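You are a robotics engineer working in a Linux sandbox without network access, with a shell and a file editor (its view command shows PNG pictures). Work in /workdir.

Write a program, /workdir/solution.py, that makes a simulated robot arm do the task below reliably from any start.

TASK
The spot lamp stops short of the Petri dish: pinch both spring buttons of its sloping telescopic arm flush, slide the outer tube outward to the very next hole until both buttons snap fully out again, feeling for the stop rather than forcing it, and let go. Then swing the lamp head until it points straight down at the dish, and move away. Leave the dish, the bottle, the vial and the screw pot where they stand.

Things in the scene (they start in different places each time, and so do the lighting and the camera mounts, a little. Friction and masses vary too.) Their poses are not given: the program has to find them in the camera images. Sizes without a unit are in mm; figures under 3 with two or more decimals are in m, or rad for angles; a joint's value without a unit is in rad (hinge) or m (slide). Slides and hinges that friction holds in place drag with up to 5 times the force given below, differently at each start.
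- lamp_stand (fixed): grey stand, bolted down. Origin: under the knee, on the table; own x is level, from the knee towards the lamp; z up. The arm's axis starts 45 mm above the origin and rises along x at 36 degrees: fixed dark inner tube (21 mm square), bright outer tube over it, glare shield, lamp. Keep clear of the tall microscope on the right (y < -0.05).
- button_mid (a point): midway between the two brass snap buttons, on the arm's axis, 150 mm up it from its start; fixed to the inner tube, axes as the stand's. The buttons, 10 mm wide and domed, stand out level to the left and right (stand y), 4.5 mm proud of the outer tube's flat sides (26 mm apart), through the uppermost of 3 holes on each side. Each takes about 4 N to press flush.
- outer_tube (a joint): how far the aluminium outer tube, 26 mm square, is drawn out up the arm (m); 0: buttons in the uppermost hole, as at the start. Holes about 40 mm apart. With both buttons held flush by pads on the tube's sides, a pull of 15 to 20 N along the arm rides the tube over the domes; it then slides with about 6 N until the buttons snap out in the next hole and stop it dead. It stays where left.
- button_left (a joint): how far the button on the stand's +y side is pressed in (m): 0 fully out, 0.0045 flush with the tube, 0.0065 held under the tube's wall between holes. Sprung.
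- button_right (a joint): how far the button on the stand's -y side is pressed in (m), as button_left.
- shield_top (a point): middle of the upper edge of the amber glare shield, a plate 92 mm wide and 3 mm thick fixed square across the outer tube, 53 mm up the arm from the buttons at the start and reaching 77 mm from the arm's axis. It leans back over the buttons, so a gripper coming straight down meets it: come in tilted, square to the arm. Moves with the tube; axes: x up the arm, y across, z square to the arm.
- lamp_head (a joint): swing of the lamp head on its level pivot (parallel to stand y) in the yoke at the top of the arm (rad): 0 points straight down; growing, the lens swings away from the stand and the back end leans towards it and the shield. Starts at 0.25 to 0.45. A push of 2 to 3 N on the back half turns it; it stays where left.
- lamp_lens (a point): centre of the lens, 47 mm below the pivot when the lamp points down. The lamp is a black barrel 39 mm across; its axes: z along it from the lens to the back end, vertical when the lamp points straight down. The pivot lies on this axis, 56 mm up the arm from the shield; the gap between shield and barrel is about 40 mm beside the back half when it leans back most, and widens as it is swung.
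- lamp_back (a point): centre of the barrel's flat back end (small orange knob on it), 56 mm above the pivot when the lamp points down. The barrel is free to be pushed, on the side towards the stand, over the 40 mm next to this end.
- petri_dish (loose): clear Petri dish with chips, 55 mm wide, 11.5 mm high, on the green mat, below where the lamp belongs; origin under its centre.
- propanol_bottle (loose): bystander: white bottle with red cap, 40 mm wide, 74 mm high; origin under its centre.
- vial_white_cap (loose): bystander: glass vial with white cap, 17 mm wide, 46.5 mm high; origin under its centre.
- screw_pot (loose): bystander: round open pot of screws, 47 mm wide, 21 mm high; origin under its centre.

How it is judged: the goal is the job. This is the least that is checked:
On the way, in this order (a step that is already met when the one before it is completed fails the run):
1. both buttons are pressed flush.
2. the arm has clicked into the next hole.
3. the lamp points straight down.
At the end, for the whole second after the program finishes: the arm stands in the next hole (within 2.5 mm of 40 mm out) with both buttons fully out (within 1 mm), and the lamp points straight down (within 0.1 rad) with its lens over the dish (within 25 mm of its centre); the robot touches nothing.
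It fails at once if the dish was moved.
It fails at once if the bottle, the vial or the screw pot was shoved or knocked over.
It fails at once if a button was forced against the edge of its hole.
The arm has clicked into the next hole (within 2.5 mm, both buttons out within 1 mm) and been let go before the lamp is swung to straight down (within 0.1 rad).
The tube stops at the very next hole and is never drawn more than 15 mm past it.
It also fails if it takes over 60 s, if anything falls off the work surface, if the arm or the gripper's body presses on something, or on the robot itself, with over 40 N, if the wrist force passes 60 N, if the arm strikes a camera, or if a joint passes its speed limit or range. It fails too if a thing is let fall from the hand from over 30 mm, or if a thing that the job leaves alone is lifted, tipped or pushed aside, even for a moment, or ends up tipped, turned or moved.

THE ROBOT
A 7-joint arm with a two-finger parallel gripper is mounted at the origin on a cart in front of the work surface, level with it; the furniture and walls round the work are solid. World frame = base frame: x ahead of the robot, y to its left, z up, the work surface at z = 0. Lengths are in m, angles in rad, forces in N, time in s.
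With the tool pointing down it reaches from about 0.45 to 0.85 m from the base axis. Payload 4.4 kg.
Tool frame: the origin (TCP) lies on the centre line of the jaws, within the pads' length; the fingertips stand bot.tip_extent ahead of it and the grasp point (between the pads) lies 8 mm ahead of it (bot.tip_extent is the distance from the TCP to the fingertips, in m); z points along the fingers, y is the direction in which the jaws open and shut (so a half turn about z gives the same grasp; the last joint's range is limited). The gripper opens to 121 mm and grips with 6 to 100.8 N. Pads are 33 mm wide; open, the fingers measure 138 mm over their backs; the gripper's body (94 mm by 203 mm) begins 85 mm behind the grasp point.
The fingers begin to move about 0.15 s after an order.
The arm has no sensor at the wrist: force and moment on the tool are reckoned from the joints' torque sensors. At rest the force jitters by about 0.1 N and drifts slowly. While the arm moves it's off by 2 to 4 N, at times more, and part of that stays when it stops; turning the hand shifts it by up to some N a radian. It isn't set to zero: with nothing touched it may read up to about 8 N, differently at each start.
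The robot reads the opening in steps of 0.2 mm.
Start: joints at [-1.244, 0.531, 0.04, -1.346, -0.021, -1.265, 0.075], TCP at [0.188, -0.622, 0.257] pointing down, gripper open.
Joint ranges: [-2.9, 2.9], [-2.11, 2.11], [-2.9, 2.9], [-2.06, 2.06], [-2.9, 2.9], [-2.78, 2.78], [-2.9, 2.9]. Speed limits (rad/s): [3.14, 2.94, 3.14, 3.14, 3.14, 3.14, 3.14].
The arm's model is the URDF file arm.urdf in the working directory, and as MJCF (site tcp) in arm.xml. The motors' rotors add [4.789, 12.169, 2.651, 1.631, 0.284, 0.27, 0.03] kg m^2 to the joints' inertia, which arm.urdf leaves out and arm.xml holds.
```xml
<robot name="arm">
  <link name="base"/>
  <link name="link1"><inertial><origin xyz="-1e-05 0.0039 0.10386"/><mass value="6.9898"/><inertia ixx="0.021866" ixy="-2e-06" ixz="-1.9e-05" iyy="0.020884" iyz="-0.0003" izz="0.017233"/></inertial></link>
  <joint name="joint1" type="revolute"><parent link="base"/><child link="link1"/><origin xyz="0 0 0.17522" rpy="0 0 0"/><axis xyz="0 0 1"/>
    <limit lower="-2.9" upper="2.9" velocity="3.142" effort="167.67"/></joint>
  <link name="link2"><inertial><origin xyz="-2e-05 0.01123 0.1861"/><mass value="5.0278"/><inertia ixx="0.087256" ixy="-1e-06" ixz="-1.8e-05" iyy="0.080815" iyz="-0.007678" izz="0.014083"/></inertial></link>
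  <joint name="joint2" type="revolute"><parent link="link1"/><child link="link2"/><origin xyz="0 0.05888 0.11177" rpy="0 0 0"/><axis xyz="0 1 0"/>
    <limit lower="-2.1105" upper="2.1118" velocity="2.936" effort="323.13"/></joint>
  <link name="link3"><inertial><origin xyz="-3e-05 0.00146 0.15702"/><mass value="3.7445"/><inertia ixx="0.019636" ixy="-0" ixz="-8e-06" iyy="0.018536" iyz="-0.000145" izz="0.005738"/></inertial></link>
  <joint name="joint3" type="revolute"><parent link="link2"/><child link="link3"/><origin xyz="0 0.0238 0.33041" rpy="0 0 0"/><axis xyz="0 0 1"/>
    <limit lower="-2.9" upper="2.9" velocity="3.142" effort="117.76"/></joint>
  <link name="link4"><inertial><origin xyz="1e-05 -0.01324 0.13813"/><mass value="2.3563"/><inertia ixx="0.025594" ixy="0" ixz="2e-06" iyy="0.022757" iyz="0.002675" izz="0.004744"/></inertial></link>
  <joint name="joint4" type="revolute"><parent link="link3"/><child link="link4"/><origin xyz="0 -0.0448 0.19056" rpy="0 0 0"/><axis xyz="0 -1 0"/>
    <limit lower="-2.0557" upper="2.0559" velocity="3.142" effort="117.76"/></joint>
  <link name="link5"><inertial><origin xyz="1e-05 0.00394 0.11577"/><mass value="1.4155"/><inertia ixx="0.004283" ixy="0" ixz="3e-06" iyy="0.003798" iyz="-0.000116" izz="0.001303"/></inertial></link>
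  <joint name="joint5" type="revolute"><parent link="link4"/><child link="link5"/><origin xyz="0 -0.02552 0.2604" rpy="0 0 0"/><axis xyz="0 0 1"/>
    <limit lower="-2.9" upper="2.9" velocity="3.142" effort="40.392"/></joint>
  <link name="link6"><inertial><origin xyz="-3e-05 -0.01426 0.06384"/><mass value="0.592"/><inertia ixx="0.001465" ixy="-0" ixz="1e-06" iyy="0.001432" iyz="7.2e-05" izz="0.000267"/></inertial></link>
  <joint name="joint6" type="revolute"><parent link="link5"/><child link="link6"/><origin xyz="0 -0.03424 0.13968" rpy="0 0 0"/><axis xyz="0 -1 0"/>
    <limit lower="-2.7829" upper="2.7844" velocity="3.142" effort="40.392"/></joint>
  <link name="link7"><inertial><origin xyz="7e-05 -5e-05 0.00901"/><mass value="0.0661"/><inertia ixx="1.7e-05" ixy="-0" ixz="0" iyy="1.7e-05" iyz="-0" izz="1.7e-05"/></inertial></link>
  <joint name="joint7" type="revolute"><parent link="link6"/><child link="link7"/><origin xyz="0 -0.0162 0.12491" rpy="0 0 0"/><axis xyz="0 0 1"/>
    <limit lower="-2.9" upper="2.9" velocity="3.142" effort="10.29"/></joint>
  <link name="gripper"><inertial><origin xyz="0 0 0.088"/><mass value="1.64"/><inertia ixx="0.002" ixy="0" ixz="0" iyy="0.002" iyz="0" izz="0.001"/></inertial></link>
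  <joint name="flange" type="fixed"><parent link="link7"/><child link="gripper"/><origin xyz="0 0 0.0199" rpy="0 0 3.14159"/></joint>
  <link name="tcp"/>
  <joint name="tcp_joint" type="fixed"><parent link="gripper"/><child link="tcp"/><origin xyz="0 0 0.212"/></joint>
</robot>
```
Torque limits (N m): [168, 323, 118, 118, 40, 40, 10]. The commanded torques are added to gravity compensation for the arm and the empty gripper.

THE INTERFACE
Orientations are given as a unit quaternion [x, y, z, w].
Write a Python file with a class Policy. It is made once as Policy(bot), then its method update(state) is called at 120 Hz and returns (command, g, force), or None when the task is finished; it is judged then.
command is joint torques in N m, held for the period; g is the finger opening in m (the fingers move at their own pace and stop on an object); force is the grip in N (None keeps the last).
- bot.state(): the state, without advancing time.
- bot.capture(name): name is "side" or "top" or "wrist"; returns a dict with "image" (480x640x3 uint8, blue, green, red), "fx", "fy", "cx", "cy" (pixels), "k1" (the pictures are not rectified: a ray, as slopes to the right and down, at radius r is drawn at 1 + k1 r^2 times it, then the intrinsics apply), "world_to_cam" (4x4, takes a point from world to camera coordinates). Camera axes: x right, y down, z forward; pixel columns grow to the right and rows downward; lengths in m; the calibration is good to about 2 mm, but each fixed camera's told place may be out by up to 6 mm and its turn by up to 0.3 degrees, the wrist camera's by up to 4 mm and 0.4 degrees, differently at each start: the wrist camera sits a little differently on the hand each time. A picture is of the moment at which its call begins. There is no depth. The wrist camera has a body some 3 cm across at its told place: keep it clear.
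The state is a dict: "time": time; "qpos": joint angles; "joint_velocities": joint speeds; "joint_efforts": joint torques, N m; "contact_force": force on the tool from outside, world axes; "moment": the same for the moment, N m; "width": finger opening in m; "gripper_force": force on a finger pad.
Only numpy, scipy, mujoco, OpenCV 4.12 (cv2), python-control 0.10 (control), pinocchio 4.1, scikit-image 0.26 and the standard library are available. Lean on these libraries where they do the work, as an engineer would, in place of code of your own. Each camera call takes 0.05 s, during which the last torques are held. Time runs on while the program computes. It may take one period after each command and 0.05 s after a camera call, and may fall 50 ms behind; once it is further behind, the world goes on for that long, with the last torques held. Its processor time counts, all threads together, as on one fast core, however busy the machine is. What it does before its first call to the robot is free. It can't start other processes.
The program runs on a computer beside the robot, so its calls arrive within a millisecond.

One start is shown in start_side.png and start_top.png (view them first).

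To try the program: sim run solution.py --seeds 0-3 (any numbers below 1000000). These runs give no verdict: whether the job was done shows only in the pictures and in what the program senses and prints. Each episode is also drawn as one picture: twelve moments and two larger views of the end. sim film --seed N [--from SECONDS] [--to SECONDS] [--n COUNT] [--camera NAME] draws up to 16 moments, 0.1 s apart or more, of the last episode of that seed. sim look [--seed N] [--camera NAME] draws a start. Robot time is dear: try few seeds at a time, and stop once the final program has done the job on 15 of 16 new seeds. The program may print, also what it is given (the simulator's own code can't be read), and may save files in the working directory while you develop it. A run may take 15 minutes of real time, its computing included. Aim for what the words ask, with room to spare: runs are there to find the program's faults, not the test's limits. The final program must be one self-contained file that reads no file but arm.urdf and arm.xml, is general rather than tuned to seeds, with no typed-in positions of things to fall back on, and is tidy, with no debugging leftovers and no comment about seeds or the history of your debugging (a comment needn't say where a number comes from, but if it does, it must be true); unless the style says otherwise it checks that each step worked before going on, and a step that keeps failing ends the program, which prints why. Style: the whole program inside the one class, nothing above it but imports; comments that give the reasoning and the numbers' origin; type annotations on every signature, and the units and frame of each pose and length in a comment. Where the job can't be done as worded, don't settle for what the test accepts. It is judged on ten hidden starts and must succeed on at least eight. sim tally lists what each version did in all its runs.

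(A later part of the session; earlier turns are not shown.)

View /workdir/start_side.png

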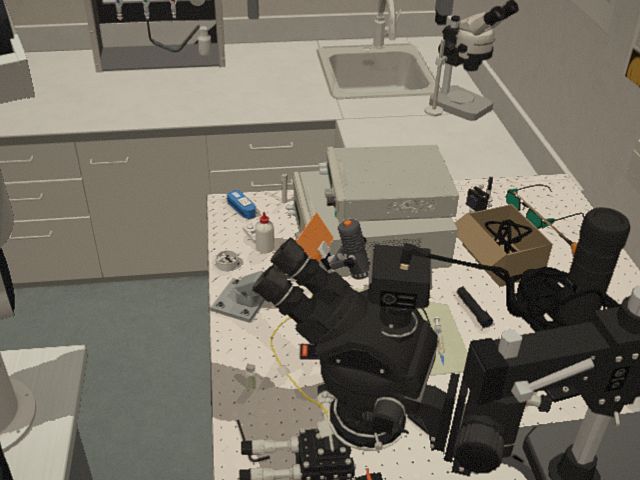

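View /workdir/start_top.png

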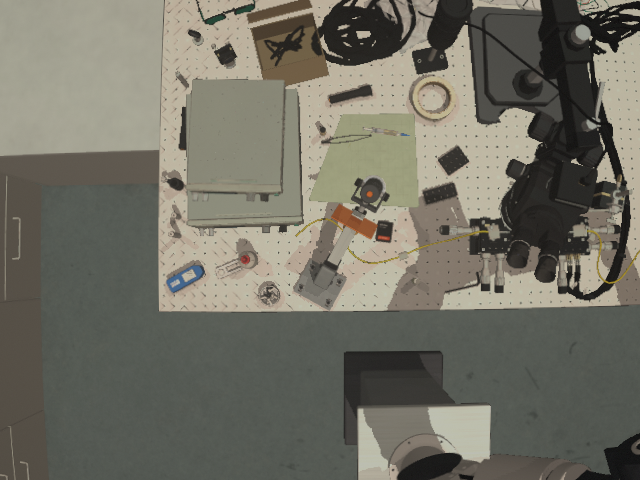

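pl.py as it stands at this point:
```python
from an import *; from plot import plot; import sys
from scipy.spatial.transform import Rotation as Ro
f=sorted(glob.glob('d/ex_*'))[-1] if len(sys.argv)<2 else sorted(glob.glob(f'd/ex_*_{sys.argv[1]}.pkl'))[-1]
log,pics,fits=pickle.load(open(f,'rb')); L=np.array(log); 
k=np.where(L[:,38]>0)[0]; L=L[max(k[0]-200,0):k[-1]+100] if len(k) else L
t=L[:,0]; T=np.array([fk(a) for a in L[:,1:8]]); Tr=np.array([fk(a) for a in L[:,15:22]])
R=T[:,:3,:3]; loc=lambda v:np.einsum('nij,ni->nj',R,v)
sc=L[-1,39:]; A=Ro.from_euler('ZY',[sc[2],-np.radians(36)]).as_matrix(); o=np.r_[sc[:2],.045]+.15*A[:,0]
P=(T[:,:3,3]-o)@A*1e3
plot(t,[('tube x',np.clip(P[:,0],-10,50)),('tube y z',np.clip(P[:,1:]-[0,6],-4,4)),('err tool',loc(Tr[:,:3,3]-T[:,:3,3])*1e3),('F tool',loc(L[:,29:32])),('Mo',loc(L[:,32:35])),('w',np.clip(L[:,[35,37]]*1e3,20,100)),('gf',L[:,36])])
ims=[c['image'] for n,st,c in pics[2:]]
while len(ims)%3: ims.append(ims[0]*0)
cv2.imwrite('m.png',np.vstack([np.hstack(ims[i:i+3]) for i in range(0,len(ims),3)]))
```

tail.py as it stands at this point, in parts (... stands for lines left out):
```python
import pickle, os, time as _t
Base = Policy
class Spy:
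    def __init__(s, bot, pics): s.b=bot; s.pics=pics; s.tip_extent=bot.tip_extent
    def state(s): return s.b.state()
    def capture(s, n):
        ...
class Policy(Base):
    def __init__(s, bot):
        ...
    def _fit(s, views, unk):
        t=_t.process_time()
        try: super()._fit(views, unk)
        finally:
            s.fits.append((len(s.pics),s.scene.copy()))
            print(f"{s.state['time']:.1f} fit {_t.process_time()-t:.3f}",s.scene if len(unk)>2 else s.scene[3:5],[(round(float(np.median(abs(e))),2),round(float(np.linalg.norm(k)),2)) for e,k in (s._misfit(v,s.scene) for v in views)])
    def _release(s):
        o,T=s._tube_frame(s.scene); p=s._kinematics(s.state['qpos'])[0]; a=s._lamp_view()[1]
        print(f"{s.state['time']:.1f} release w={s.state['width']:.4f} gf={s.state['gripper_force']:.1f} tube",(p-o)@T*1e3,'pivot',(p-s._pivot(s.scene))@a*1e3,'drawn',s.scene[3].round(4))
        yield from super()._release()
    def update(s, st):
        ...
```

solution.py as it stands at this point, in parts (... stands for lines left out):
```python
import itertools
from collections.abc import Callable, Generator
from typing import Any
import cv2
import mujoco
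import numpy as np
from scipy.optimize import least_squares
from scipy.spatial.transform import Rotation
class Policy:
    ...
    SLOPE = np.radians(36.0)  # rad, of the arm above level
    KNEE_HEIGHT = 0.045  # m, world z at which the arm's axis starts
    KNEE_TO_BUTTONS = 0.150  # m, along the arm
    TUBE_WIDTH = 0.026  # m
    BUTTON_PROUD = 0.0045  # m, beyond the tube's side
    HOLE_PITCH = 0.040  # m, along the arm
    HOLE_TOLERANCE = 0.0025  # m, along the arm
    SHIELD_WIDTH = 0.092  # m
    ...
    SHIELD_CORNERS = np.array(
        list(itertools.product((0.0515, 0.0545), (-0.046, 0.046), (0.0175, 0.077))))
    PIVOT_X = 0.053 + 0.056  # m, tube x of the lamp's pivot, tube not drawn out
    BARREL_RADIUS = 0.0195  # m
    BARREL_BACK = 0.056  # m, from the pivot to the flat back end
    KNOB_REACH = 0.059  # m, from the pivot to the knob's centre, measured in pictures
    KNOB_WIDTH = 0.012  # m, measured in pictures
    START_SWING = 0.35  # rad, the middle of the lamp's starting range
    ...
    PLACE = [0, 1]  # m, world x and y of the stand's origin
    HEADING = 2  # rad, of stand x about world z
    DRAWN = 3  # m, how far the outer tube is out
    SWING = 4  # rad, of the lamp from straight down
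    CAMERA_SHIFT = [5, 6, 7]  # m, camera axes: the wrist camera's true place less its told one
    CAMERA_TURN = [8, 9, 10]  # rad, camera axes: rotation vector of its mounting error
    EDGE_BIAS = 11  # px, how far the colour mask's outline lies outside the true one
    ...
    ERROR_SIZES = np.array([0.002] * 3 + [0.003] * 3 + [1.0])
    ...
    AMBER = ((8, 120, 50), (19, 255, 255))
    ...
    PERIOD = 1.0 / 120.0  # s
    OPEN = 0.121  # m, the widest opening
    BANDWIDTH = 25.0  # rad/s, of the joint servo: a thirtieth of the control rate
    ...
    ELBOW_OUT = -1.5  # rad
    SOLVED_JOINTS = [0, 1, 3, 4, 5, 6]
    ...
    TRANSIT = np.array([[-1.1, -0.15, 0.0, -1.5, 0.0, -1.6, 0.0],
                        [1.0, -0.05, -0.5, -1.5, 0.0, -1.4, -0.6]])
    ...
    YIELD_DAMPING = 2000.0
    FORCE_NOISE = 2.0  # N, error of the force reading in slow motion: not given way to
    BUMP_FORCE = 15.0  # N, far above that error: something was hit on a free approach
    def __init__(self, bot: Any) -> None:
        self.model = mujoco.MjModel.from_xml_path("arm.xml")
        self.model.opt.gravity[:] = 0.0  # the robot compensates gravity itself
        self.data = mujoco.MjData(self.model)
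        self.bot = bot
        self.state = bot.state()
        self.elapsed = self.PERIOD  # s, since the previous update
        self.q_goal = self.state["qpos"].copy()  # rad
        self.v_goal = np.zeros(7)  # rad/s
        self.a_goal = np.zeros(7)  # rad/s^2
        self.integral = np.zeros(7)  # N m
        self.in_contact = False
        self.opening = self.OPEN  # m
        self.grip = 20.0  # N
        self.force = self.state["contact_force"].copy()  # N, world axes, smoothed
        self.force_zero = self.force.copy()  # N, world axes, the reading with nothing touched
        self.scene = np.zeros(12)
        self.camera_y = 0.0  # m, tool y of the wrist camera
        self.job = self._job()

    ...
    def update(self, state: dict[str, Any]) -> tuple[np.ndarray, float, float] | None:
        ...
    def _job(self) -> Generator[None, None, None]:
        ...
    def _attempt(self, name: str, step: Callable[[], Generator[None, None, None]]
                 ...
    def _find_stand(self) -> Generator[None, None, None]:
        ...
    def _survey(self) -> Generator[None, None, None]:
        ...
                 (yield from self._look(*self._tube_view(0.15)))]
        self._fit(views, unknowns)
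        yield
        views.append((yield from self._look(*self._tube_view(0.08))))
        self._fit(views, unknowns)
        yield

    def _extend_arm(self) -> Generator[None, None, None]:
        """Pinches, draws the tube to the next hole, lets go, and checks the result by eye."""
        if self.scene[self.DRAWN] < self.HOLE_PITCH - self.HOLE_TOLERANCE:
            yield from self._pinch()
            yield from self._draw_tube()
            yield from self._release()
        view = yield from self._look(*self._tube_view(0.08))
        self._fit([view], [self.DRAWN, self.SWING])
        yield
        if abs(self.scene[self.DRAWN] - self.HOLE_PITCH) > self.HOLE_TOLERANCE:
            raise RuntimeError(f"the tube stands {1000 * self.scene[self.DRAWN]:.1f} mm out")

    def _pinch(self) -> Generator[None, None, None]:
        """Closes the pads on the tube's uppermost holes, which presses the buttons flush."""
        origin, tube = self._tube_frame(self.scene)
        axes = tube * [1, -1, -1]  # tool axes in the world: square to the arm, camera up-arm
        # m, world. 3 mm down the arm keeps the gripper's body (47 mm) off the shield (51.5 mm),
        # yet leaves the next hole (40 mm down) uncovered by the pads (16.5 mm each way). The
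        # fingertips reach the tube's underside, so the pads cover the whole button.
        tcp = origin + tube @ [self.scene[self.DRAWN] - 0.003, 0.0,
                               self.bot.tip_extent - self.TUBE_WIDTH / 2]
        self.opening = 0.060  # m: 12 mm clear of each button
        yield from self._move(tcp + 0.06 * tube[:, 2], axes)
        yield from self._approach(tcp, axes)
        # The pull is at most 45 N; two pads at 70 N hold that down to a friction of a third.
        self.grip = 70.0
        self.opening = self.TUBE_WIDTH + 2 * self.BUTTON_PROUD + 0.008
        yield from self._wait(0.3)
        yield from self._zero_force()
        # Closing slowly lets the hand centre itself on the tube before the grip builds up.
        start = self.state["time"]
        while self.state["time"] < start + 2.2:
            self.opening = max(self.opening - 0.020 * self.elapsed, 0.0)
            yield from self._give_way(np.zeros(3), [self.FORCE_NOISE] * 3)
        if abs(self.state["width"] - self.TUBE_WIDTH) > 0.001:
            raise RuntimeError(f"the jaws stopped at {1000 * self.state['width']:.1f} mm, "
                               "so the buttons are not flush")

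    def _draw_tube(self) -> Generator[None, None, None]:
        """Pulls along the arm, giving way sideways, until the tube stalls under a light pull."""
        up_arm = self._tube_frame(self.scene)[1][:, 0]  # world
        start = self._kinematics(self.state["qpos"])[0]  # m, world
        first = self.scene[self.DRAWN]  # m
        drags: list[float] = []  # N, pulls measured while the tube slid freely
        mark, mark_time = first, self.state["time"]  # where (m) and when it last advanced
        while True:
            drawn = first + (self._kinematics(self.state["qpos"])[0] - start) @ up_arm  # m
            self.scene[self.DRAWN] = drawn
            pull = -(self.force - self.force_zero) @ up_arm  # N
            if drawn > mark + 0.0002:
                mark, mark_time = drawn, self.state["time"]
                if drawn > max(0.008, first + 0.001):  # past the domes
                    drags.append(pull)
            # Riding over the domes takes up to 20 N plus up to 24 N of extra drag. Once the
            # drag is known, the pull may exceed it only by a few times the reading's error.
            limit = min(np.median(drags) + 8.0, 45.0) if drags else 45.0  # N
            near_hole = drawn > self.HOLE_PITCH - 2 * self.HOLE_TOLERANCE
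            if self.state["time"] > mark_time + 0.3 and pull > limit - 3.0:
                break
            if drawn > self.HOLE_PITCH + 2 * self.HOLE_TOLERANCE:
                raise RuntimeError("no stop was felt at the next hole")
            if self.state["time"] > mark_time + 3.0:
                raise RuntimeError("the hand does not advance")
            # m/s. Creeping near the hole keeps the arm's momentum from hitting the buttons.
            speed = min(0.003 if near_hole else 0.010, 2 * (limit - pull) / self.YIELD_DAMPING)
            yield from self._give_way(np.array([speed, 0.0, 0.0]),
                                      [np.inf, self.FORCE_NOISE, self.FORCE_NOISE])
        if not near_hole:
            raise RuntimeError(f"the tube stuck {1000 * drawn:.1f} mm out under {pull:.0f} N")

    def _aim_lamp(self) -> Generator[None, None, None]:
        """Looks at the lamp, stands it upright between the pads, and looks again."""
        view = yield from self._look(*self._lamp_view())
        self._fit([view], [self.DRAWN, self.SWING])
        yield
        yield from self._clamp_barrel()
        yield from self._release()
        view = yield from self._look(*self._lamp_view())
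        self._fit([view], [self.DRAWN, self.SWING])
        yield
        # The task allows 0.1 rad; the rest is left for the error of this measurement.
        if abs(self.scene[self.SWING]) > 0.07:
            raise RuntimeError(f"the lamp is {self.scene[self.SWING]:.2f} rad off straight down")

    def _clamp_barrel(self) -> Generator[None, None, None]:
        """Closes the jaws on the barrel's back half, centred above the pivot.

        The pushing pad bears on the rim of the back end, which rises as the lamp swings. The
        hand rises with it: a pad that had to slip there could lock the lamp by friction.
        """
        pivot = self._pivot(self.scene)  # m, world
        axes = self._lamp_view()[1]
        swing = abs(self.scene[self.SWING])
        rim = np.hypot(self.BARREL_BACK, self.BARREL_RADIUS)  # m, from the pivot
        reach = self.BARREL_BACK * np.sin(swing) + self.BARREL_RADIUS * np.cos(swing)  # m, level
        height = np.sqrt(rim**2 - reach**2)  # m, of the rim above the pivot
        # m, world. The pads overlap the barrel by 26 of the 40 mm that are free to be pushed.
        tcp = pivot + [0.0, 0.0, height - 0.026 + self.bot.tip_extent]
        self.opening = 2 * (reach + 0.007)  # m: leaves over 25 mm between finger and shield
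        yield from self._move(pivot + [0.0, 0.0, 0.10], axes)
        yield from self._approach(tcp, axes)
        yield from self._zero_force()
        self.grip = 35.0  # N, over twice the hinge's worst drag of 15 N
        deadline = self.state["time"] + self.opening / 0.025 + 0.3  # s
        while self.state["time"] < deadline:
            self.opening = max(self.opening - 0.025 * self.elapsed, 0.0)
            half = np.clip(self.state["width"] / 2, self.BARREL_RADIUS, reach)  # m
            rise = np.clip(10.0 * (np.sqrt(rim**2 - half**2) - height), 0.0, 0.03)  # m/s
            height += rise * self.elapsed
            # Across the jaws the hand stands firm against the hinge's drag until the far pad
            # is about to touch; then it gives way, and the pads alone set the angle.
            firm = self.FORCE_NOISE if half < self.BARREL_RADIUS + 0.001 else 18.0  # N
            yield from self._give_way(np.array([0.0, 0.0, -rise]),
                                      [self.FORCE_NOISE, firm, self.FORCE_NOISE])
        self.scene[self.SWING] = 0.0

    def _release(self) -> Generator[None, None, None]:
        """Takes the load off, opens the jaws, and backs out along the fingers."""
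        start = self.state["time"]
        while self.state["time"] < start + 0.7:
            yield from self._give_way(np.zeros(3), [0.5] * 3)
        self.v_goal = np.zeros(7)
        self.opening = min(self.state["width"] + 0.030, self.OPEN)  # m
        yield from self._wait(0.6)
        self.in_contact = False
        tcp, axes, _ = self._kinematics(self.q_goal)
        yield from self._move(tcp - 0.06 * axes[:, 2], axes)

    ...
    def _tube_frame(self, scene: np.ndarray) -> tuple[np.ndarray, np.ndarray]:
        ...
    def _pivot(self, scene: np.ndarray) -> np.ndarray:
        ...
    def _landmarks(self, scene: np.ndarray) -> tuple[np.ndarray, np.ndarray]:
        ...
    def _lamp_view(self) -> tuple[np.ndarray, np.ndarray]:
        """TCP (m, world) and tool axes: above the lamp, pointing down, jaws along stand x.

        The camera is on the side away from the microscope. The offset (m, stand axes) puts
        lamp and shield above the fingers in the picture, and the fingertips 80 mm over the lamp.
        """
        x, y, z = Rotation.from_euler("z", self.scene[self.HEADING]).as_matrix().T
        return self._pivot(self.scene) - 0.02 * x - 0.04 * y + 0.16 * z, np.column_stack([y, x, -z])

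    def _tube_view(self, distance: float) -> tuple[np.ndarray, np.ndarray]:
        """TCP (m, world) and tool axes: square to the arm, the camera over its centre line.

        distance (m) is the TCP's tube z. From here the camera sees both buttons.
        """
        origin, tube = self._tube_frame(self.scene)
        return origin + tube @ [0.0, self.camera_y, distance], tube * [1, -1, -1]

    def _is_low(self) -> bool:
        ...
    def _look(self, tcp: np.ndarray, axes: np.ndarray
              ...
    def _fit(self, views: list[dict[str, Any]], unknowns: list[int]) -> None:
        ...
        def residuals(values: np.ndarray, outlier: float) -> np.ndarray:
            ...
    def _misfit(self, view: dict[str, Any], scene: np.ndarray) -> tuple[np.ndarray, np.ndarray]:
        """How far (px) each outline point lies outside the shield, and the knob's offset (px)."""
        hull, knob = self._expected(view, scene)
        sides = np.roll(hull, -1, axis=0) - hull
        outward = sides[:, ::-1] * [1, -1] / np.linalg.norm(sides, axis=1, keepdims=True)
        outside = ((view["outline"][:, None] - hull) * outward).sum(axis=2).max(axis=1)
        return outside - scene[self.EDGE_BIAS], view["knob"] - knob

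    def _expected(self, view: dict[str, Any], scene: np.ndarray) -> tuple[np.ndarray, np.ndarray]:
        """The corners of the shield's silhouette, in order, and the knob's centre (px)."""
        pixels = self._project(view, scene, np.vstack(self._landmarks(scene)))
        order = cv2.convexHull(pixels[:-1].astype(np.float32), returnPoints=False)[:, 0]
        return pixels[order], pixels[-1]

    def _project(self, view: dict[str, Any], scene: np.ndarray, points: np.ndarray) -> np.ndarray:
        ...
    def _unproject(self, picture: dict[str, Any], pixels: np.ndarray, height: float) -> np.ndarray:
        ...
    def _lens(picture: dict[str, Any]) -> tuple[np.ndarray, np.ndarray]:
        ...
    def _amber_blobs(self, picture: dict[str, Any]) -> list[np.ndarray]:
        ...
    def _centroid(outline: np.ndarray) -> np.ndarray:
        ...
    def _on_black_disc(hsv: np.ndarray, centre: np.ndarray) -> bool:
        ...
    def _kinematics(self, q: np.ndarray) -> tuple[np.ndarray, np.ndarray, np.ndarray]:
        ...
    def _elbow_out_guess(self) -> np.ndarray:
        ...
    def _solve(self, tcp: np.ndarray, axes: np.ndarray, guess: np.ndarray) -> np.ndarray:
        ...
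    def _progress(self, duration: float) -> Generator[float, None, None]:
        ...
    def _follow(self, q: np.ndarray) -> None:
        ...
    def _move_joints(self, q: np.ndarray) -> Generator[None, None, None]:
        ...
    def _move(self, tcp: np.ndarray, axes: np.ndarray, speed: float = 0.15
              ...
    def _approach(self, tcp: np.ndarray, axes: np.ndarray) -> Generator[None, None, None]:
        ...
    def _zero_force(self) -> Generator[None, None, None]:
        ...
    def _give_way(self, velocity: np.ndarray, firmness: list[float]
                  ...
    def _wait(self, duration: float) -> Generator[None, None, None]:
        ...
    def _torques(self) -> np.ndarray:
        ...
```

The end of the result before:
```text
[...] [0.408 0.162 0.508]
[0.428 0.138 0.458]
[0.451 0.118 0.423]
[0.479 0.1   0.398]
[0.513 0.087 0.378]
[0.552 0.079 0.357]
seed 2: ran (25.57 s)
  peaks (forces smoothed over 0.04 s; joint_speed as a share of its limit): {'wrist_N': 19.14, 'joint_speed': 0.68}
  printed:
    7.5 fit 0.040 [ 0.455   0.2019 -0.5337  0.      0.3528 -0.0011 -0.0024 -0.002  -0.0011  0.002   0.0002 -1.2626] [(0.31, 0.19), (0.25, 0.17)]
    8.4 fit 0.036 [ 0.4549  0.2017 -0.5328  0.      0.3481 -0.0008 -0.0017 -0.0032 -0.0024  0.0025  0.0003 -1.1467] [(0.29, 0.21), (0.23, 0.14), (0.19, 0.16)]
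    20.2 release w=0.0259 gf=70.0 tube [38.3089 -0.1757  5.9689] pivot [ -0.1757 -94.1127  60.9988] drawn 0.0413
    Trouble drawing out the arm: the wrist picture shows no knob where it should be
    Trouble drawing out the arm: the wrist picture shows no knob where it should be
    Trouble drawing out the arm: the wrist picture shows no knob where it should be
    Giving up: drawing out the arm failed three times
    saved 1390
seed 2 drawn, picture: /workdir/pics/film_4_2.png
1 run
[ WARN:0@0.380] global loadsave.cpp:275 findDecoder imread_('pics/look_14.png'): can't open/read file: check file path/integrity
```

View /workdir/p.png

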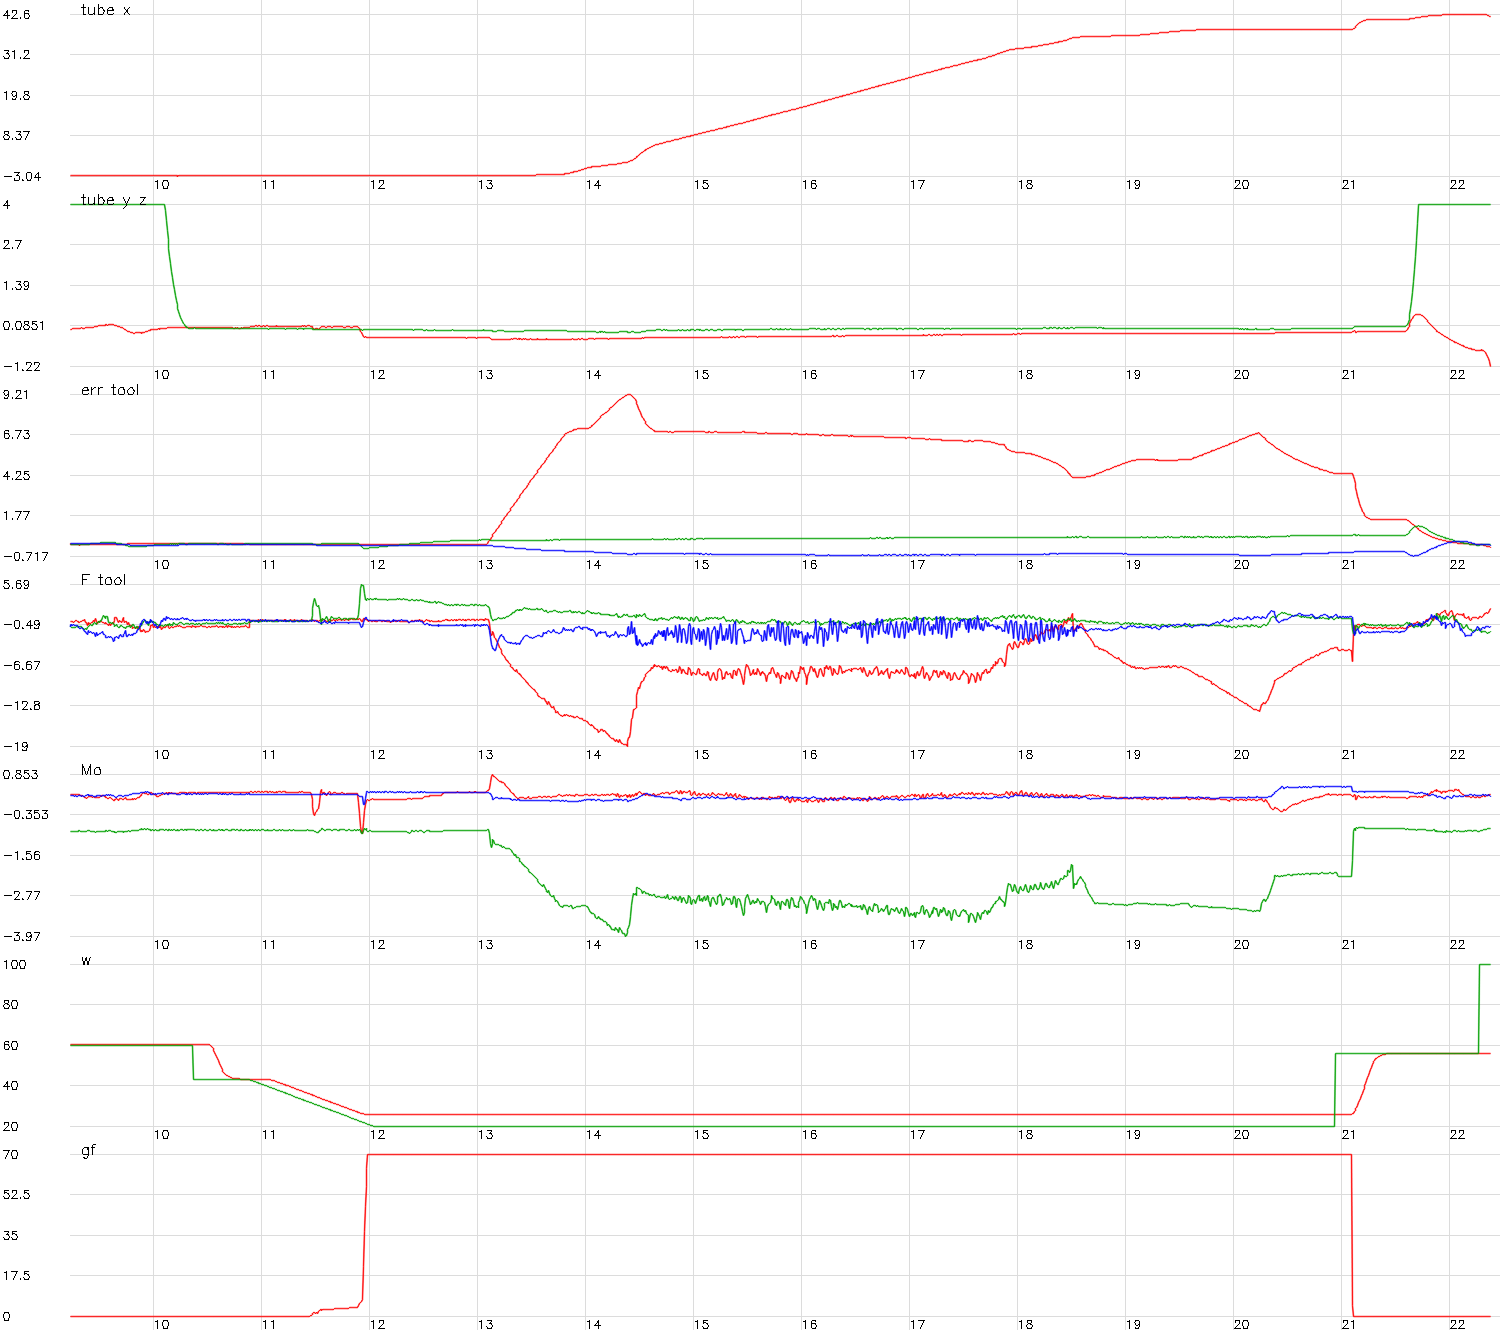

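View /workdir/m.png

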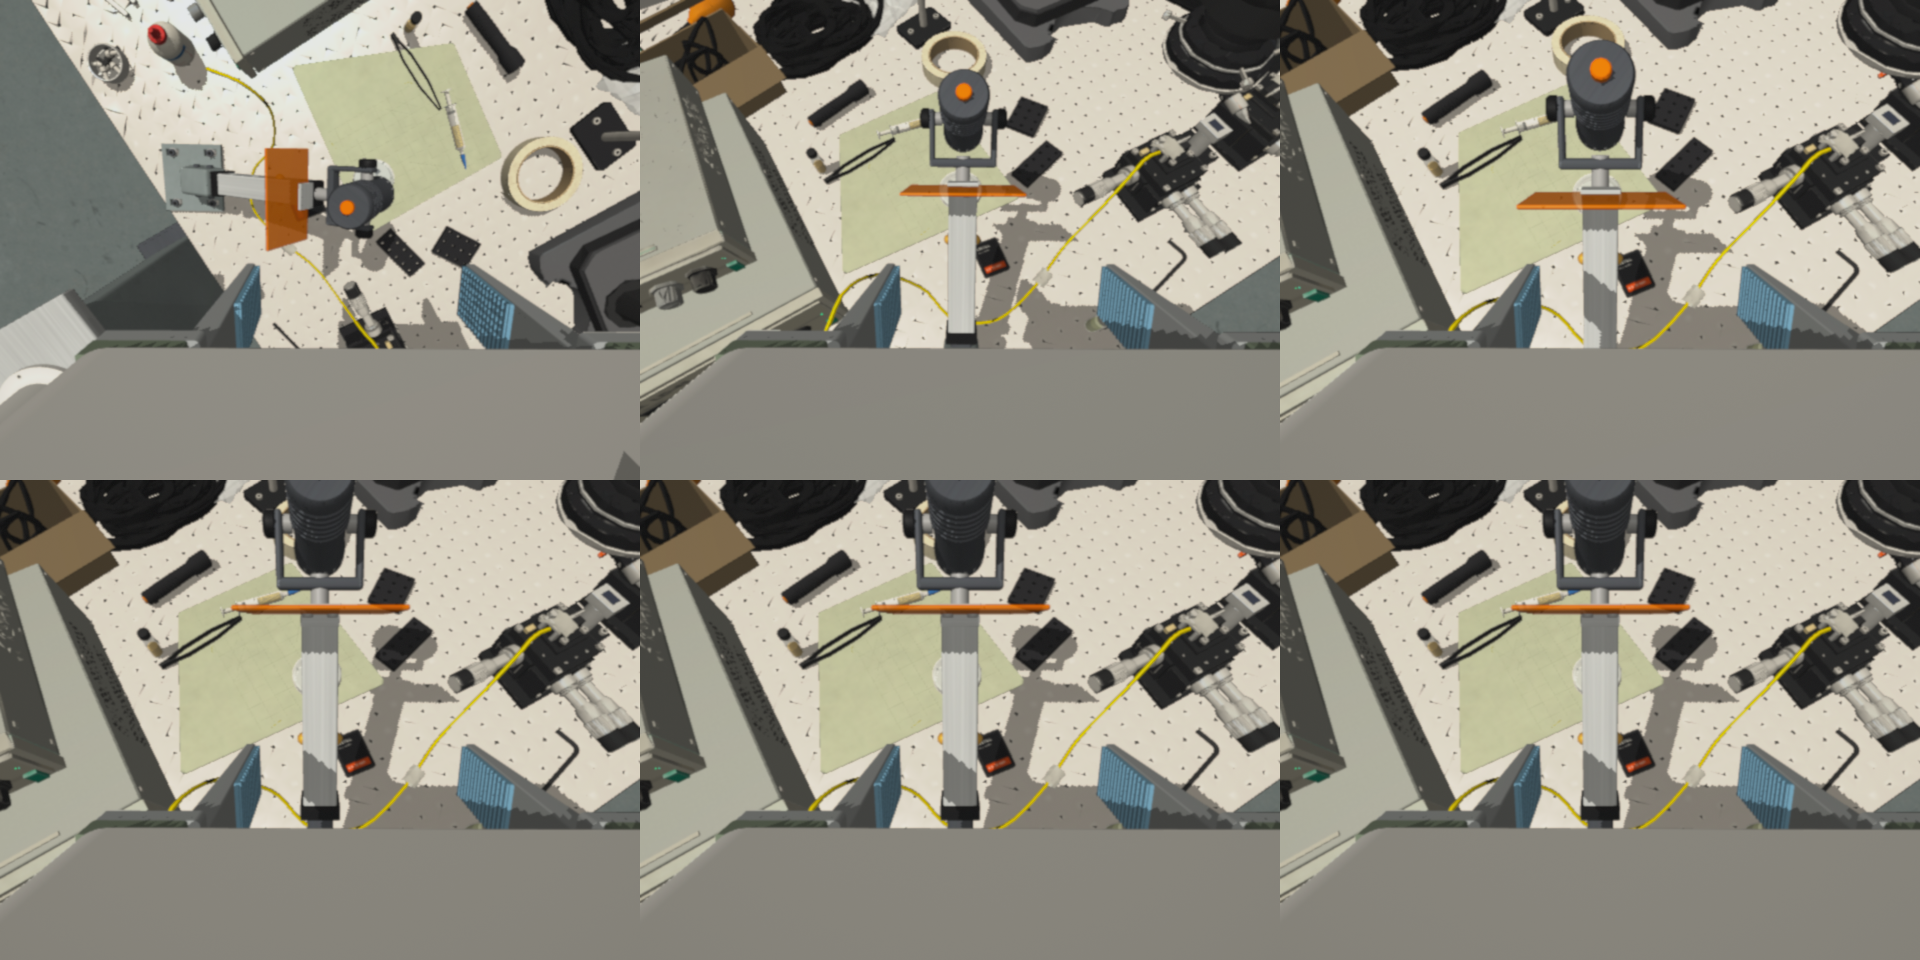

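```bash
cd /workdir; python - <<'E'
import pickle,glob,cv2,numpy as np
np.set_printoptions(linewidth=250)
log,pics,fits=pickle.load(open(sorted(glob.glob('d/ex_*'))[-1],'rb'))
o=[]
for i in (4,5):
    im=pics[i][2]['image']; o.append(cv2.resize(im[240:280,285:355],None,fx=12,fy=12,interpolation=0))
    h=cv2.cvtColor(im,cv2.COLOR_BGR2HSV); print(h[259,294:307].T); print(h[259,334:347].T)
cv2.imwrite('m2.png',np.hstack(o))
E
```

View /workdir/m2.png

```text
[[ 22  20  21  18  18  19  20  21  20  21  24  27  26]
 [ 25  25  31  61 118 167 176 166 120  53  19  11  10]
 [222 224 222 214 208 217 226 228 219 206 204 201 197]]
[[ 30  26  30  20  18  19  20  19  19  16  20  25  30]
 [ 10  11  14  42 112 163 171 167 136  64  24  21  17]
 [199 191 169 141 127 127 124 113  90  68  64  72  77]]
[[ 21  21  20  19  19  20  21  21  21  22  25  30  26]
 [ 28  27  36  74 137 175 176 156 102  41  15  10  11]
 [219 219 218 210 207 216 224 225 215 201 198 195 193]]
[[ 30  34  27  18  18  19  19  19  18  19  18  18  20]
 [  9  11  15  54 133 171 171 162 121  45  20  17  20]
 [194 182 154 127 119 122 118 104  80  63  64  73  78]]
```

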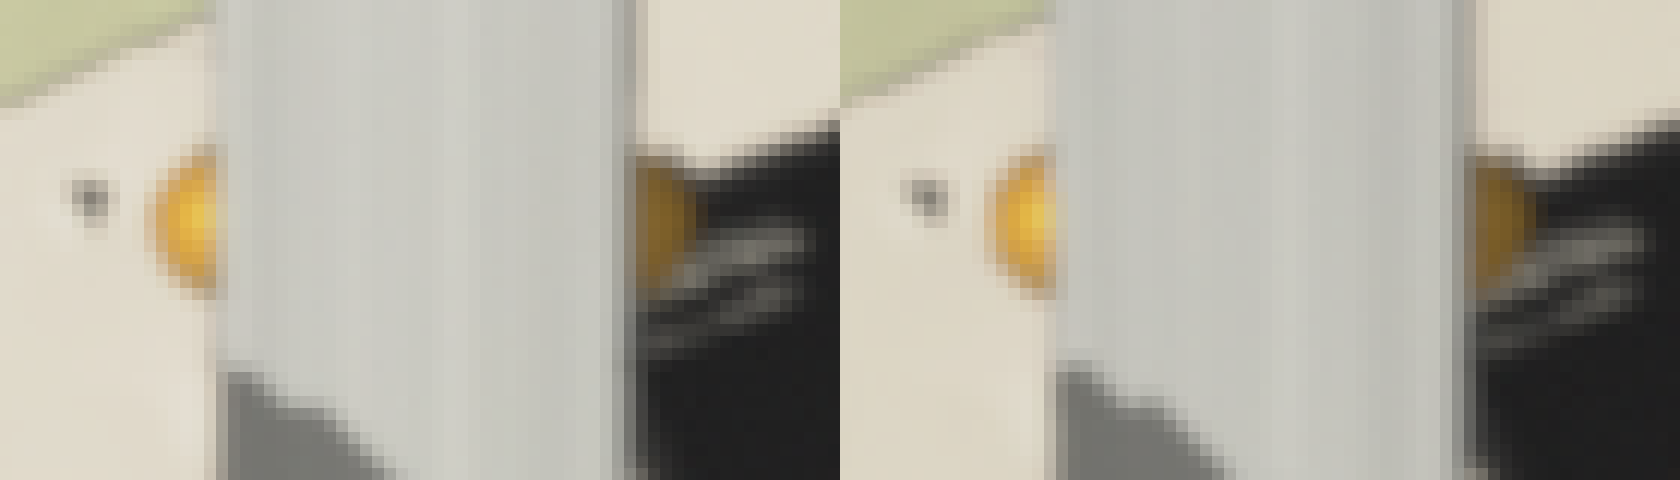

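```bash
cd /workdir; python - <<'E'
s=open('solution.py').read()
def rep(a,b):
    global s
    assert s.count(a)==1,a
    s=s.replace(a,b)
def between(a,b,new):
    global s
    i=s.index(a); j=s.index(b,i); s=s[:i]+new+s[j:]
between('    def _extend_arm(','    def _pinch(','''    def _extend_arm(self) -> Generator[None, None, None]:
        """Pinches, draws the tube to the next hole and lets go, unless it is already there."""
        seated = yield from self._inspect_arm()
        if not seated and self.scene[self.DRAWN] < self.HOLE_PITCH:
            yield from self._pinch()
            yield from self._draw_tube()
            yield from self._release()
            seated = yield from self._inspect_arm()
        if not seated:
            raise RuntimeError(f"the tube stands {1000 * self.scene[self.DRAWN]:.1f} mm out and "
                               "is not seen in the next hole with both buttons out")

    def _inspect_arm(self) -> Generator[None, None, bool]:
        """Measures the tube by eye; true if it is in the next hole with both buttons out."""
        view = yield from self._look(*self._tube_view(0.08))
        self._fit([view], [self.DRAWN, self.SWING])
        yield
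        # A button may be 1 mm short of fully out, and its tip blurs over another half.
        return bool(abs(self.scene[self.DRAWN] - self.HOLE_PITCH) < self.HOLE_TOLERANCE
                    and all(self._button_proud(view, side) > self.BUTTON_PROUD - 0.0015
                            for side in (1.0, -1.0)))

''')
between('    def _aim_lamp(','    def _clamp_barrel(','''    def _aim_lamp(self) -> Generator[None, None, None]:
        """Stands the lamp upright between the pads and moves away, unless it already is."""
        upright = yield from self._inspect_lamp()
        if not upright:
            yield from self._clamp_barrel()
            yield from self._release()
            upright = yield from self._inspect_lamp()
        if not upright:
            raise RuntimeError(f"the lamp is {self.scene[self.SWING]:.2f} rad off straight down")

    def _inspect_lamp(self) -> Generator[None, None, bool]:
        """Measures the lamp's swing by eye, from well above it; true if it points down."""
        view = yield from self._look(*self._lamp_view())
        self._fit([view], [self.DRAWN, self.SWING])
        yield
        # The task allows 0.1 rad; the rest is left for the error of this measurement.
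        return bool(abs(self.scene[self.SWING]) < 0.07)

''')
rep("        drags: list[float] = []  # N, pulls measured while the tube slid freely\n","")
rep("                    drags.append(pull)","                    self.drags.append(pull)")
rep("limit = min(np.median(drags) + 8.0, 45.0) if drags else 45.0  # N","limit = min(np.median(self.drags) + 8.0, 50.0) if self.drags else 50.0  # N")
rep("# The pull is at most 45 N; two pads at 70 N hold that down to a friction of a third.","# The pull is at most 50 N; two pads at 70 N hold that down to a friction of 0.36.")
rep("        self.scene = np.zeros(12)\n","        self.drags: list[float] = []  # N, pulls measured while the tube slid freely\n        self.scene = np.zeros(12)\n")
rep("origin + tube @ [0.0, self.camera_y, distance], tube * [1, -1, -1]","origin + tube @ [self.scene[self.DRAWN], self.camera_y, distance], tube * [1, -1, -1]")
rep("        return self._pivot(self.scene) - 0.02 * x - 0.04 * y + 0.16 * z, np.column_stack([y, x, -z])",
"        tcp = self._pivot(self.scene) - 0.035 * x - 0.025 * y + 0.16 * z\n        return tcp, np.column_stack([y, x, -z])")
rep("        return origin + tube @ [self.scene[self.DRAWN], self.camera_y, distance], tube * [1, -1, -1]","        tcp = origin + tube @ [self.scene[self.DRAWN], self.camera_y, distance]\n        return tcp, tube * [1, -1, -1]")
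rep('''        start = self.state["time"]
        while self.state["time"] < start + 0.7:
            yield from self._give_way(np.zeros(3), [0.5] * 3)
        self.v_goal = np.zeros(7)
''','''        self.q_goal = self.state["qpos"].copy()  # slackens the servo's spring
        for _ in self._progress(0.4):
            yield from self._give_way(np.zeros(3), [self.FORCE_NOISE] * 3)
''')
rep('''        start = self.state["time"]
        while self.state["time"] < start + 2.2:
''','''        for _ in self._progress(1.6):
''')
rep('''        deadline = self.state["time"] + self.opening / 0.025 + 0.3  # s
        while self.state["time"] < deadline:
''','''        # Closes at 25 mm/s, and allows another second for the hand to centre itself.
        for _ in self._progress((self.opening - 2 * self.BARREL_RADIUS) / 0.025 + 1.0):
''')
rep('    def _expected(','''    def _button_proud(self, view: dict[str, Any], side: float) -> float:
        """How far (m) brass shows beyond the tube's left (side 1) or right (side -1) face."""
        origin, tube = self._tube_frame(self.scene)
        proud = np.arange(0.0, self.BUTTON_PROUD + 0.001, 0.0001)  # m, along the button's axis
        points = origin + np.outer(side * (self.TUBE_WIDTH / 2 + proud), tube[:, 1])  # m, world
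        pixels = self._project(view, self.scene, points)[None].astype(np.float32)
        colours = cv2.remap(view["image"], pixels, None, cv2.INTER_LINEAR)
        hue, saturation, _ = cv2.cvtColor(colours, cv2.COLOR_BGR2HSV)[0].T
        # Brass has a hue near 20, lit or shaded; its edge is where the saturation has halved.
        brass = (hue > 10) & (hue < 30) & (saturation > max(saturation.max() / 2, 60))
        return float(proud[brass].max(initial=0.0))

    def _expected(''')
open('solution.py','w').write(s)
t=open('tail.py').read()
t=t.replace("    def _release(s):","    def _button_proud(s,v,side):\n        r=super()._button_proud(v,side); print('   proud',side,round(r*1e3,1)); return r\n    def _release(s):")
open('tail.py','w').write(t)
E
cat solution.py tail.py > dev.py; sim run dev.py --seeds 1; python pl.py
```

View /workdir/p.png

View /workdir/m.png

```text
seed 1: ran (35.39 s)
  peaks (forces smoothed over 0.04 s; joint_speed as a share of its limit): {'wrist_N': 24.6, 'joint_speed': 0.61}
  printed:
    7.5 fit 0.034 [ 0.4599  0.256  -0.3123  0.      0.231   0.0021 -0.002  -0.0002 -0.0002 -0.0018 -0.0004 -1.2086] [(0.29, 0.17), (0.35, 0.09)]
    8.4 fit 0.038 [ 0.4598  0.2559 -0.3122  0.      0.2254  0.0024 -0.0018 -0.0011 -0.0001 -0.001  -0.0002 -1.2314] [(0.26, 0.25), (0.35, 0.08), (0.11, 0.11)]
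    9.4 fit 0.004 [0.0001 0.2267] [(0.46, 0.07)]
    21.1 release w=0.0259 gf=70.0 tube [38.3946 -0.133   6.    ] pivot [ -0.133  -94.1451  60.984 ] drawn 0.0414
    23.9 fit 0.005 [0.0411 0.2274] [(0.46, 0.03)]
       proud 1.0 4.6
       proud -1.0 4.4
    26.7 fit 0.002 [0.0411 0.2312] [(0.27, 0.28)]
    31.4 release w=0.0394 gf=34.0 tube [177.0427   0.2491  39.6534] pivot [  0.2491  -1.508  -47.9187] drawn 0.0411
    34.1 fit 0.004 [0.0413 0.0477] [(0.35, 0.32)]
    Done: arm 41.3 mm out, lamp 0.048 rad from straight down.
    saved 1467
seed 1 drawn, picture: /workdir/pics/film_5_1.png
1 run
```

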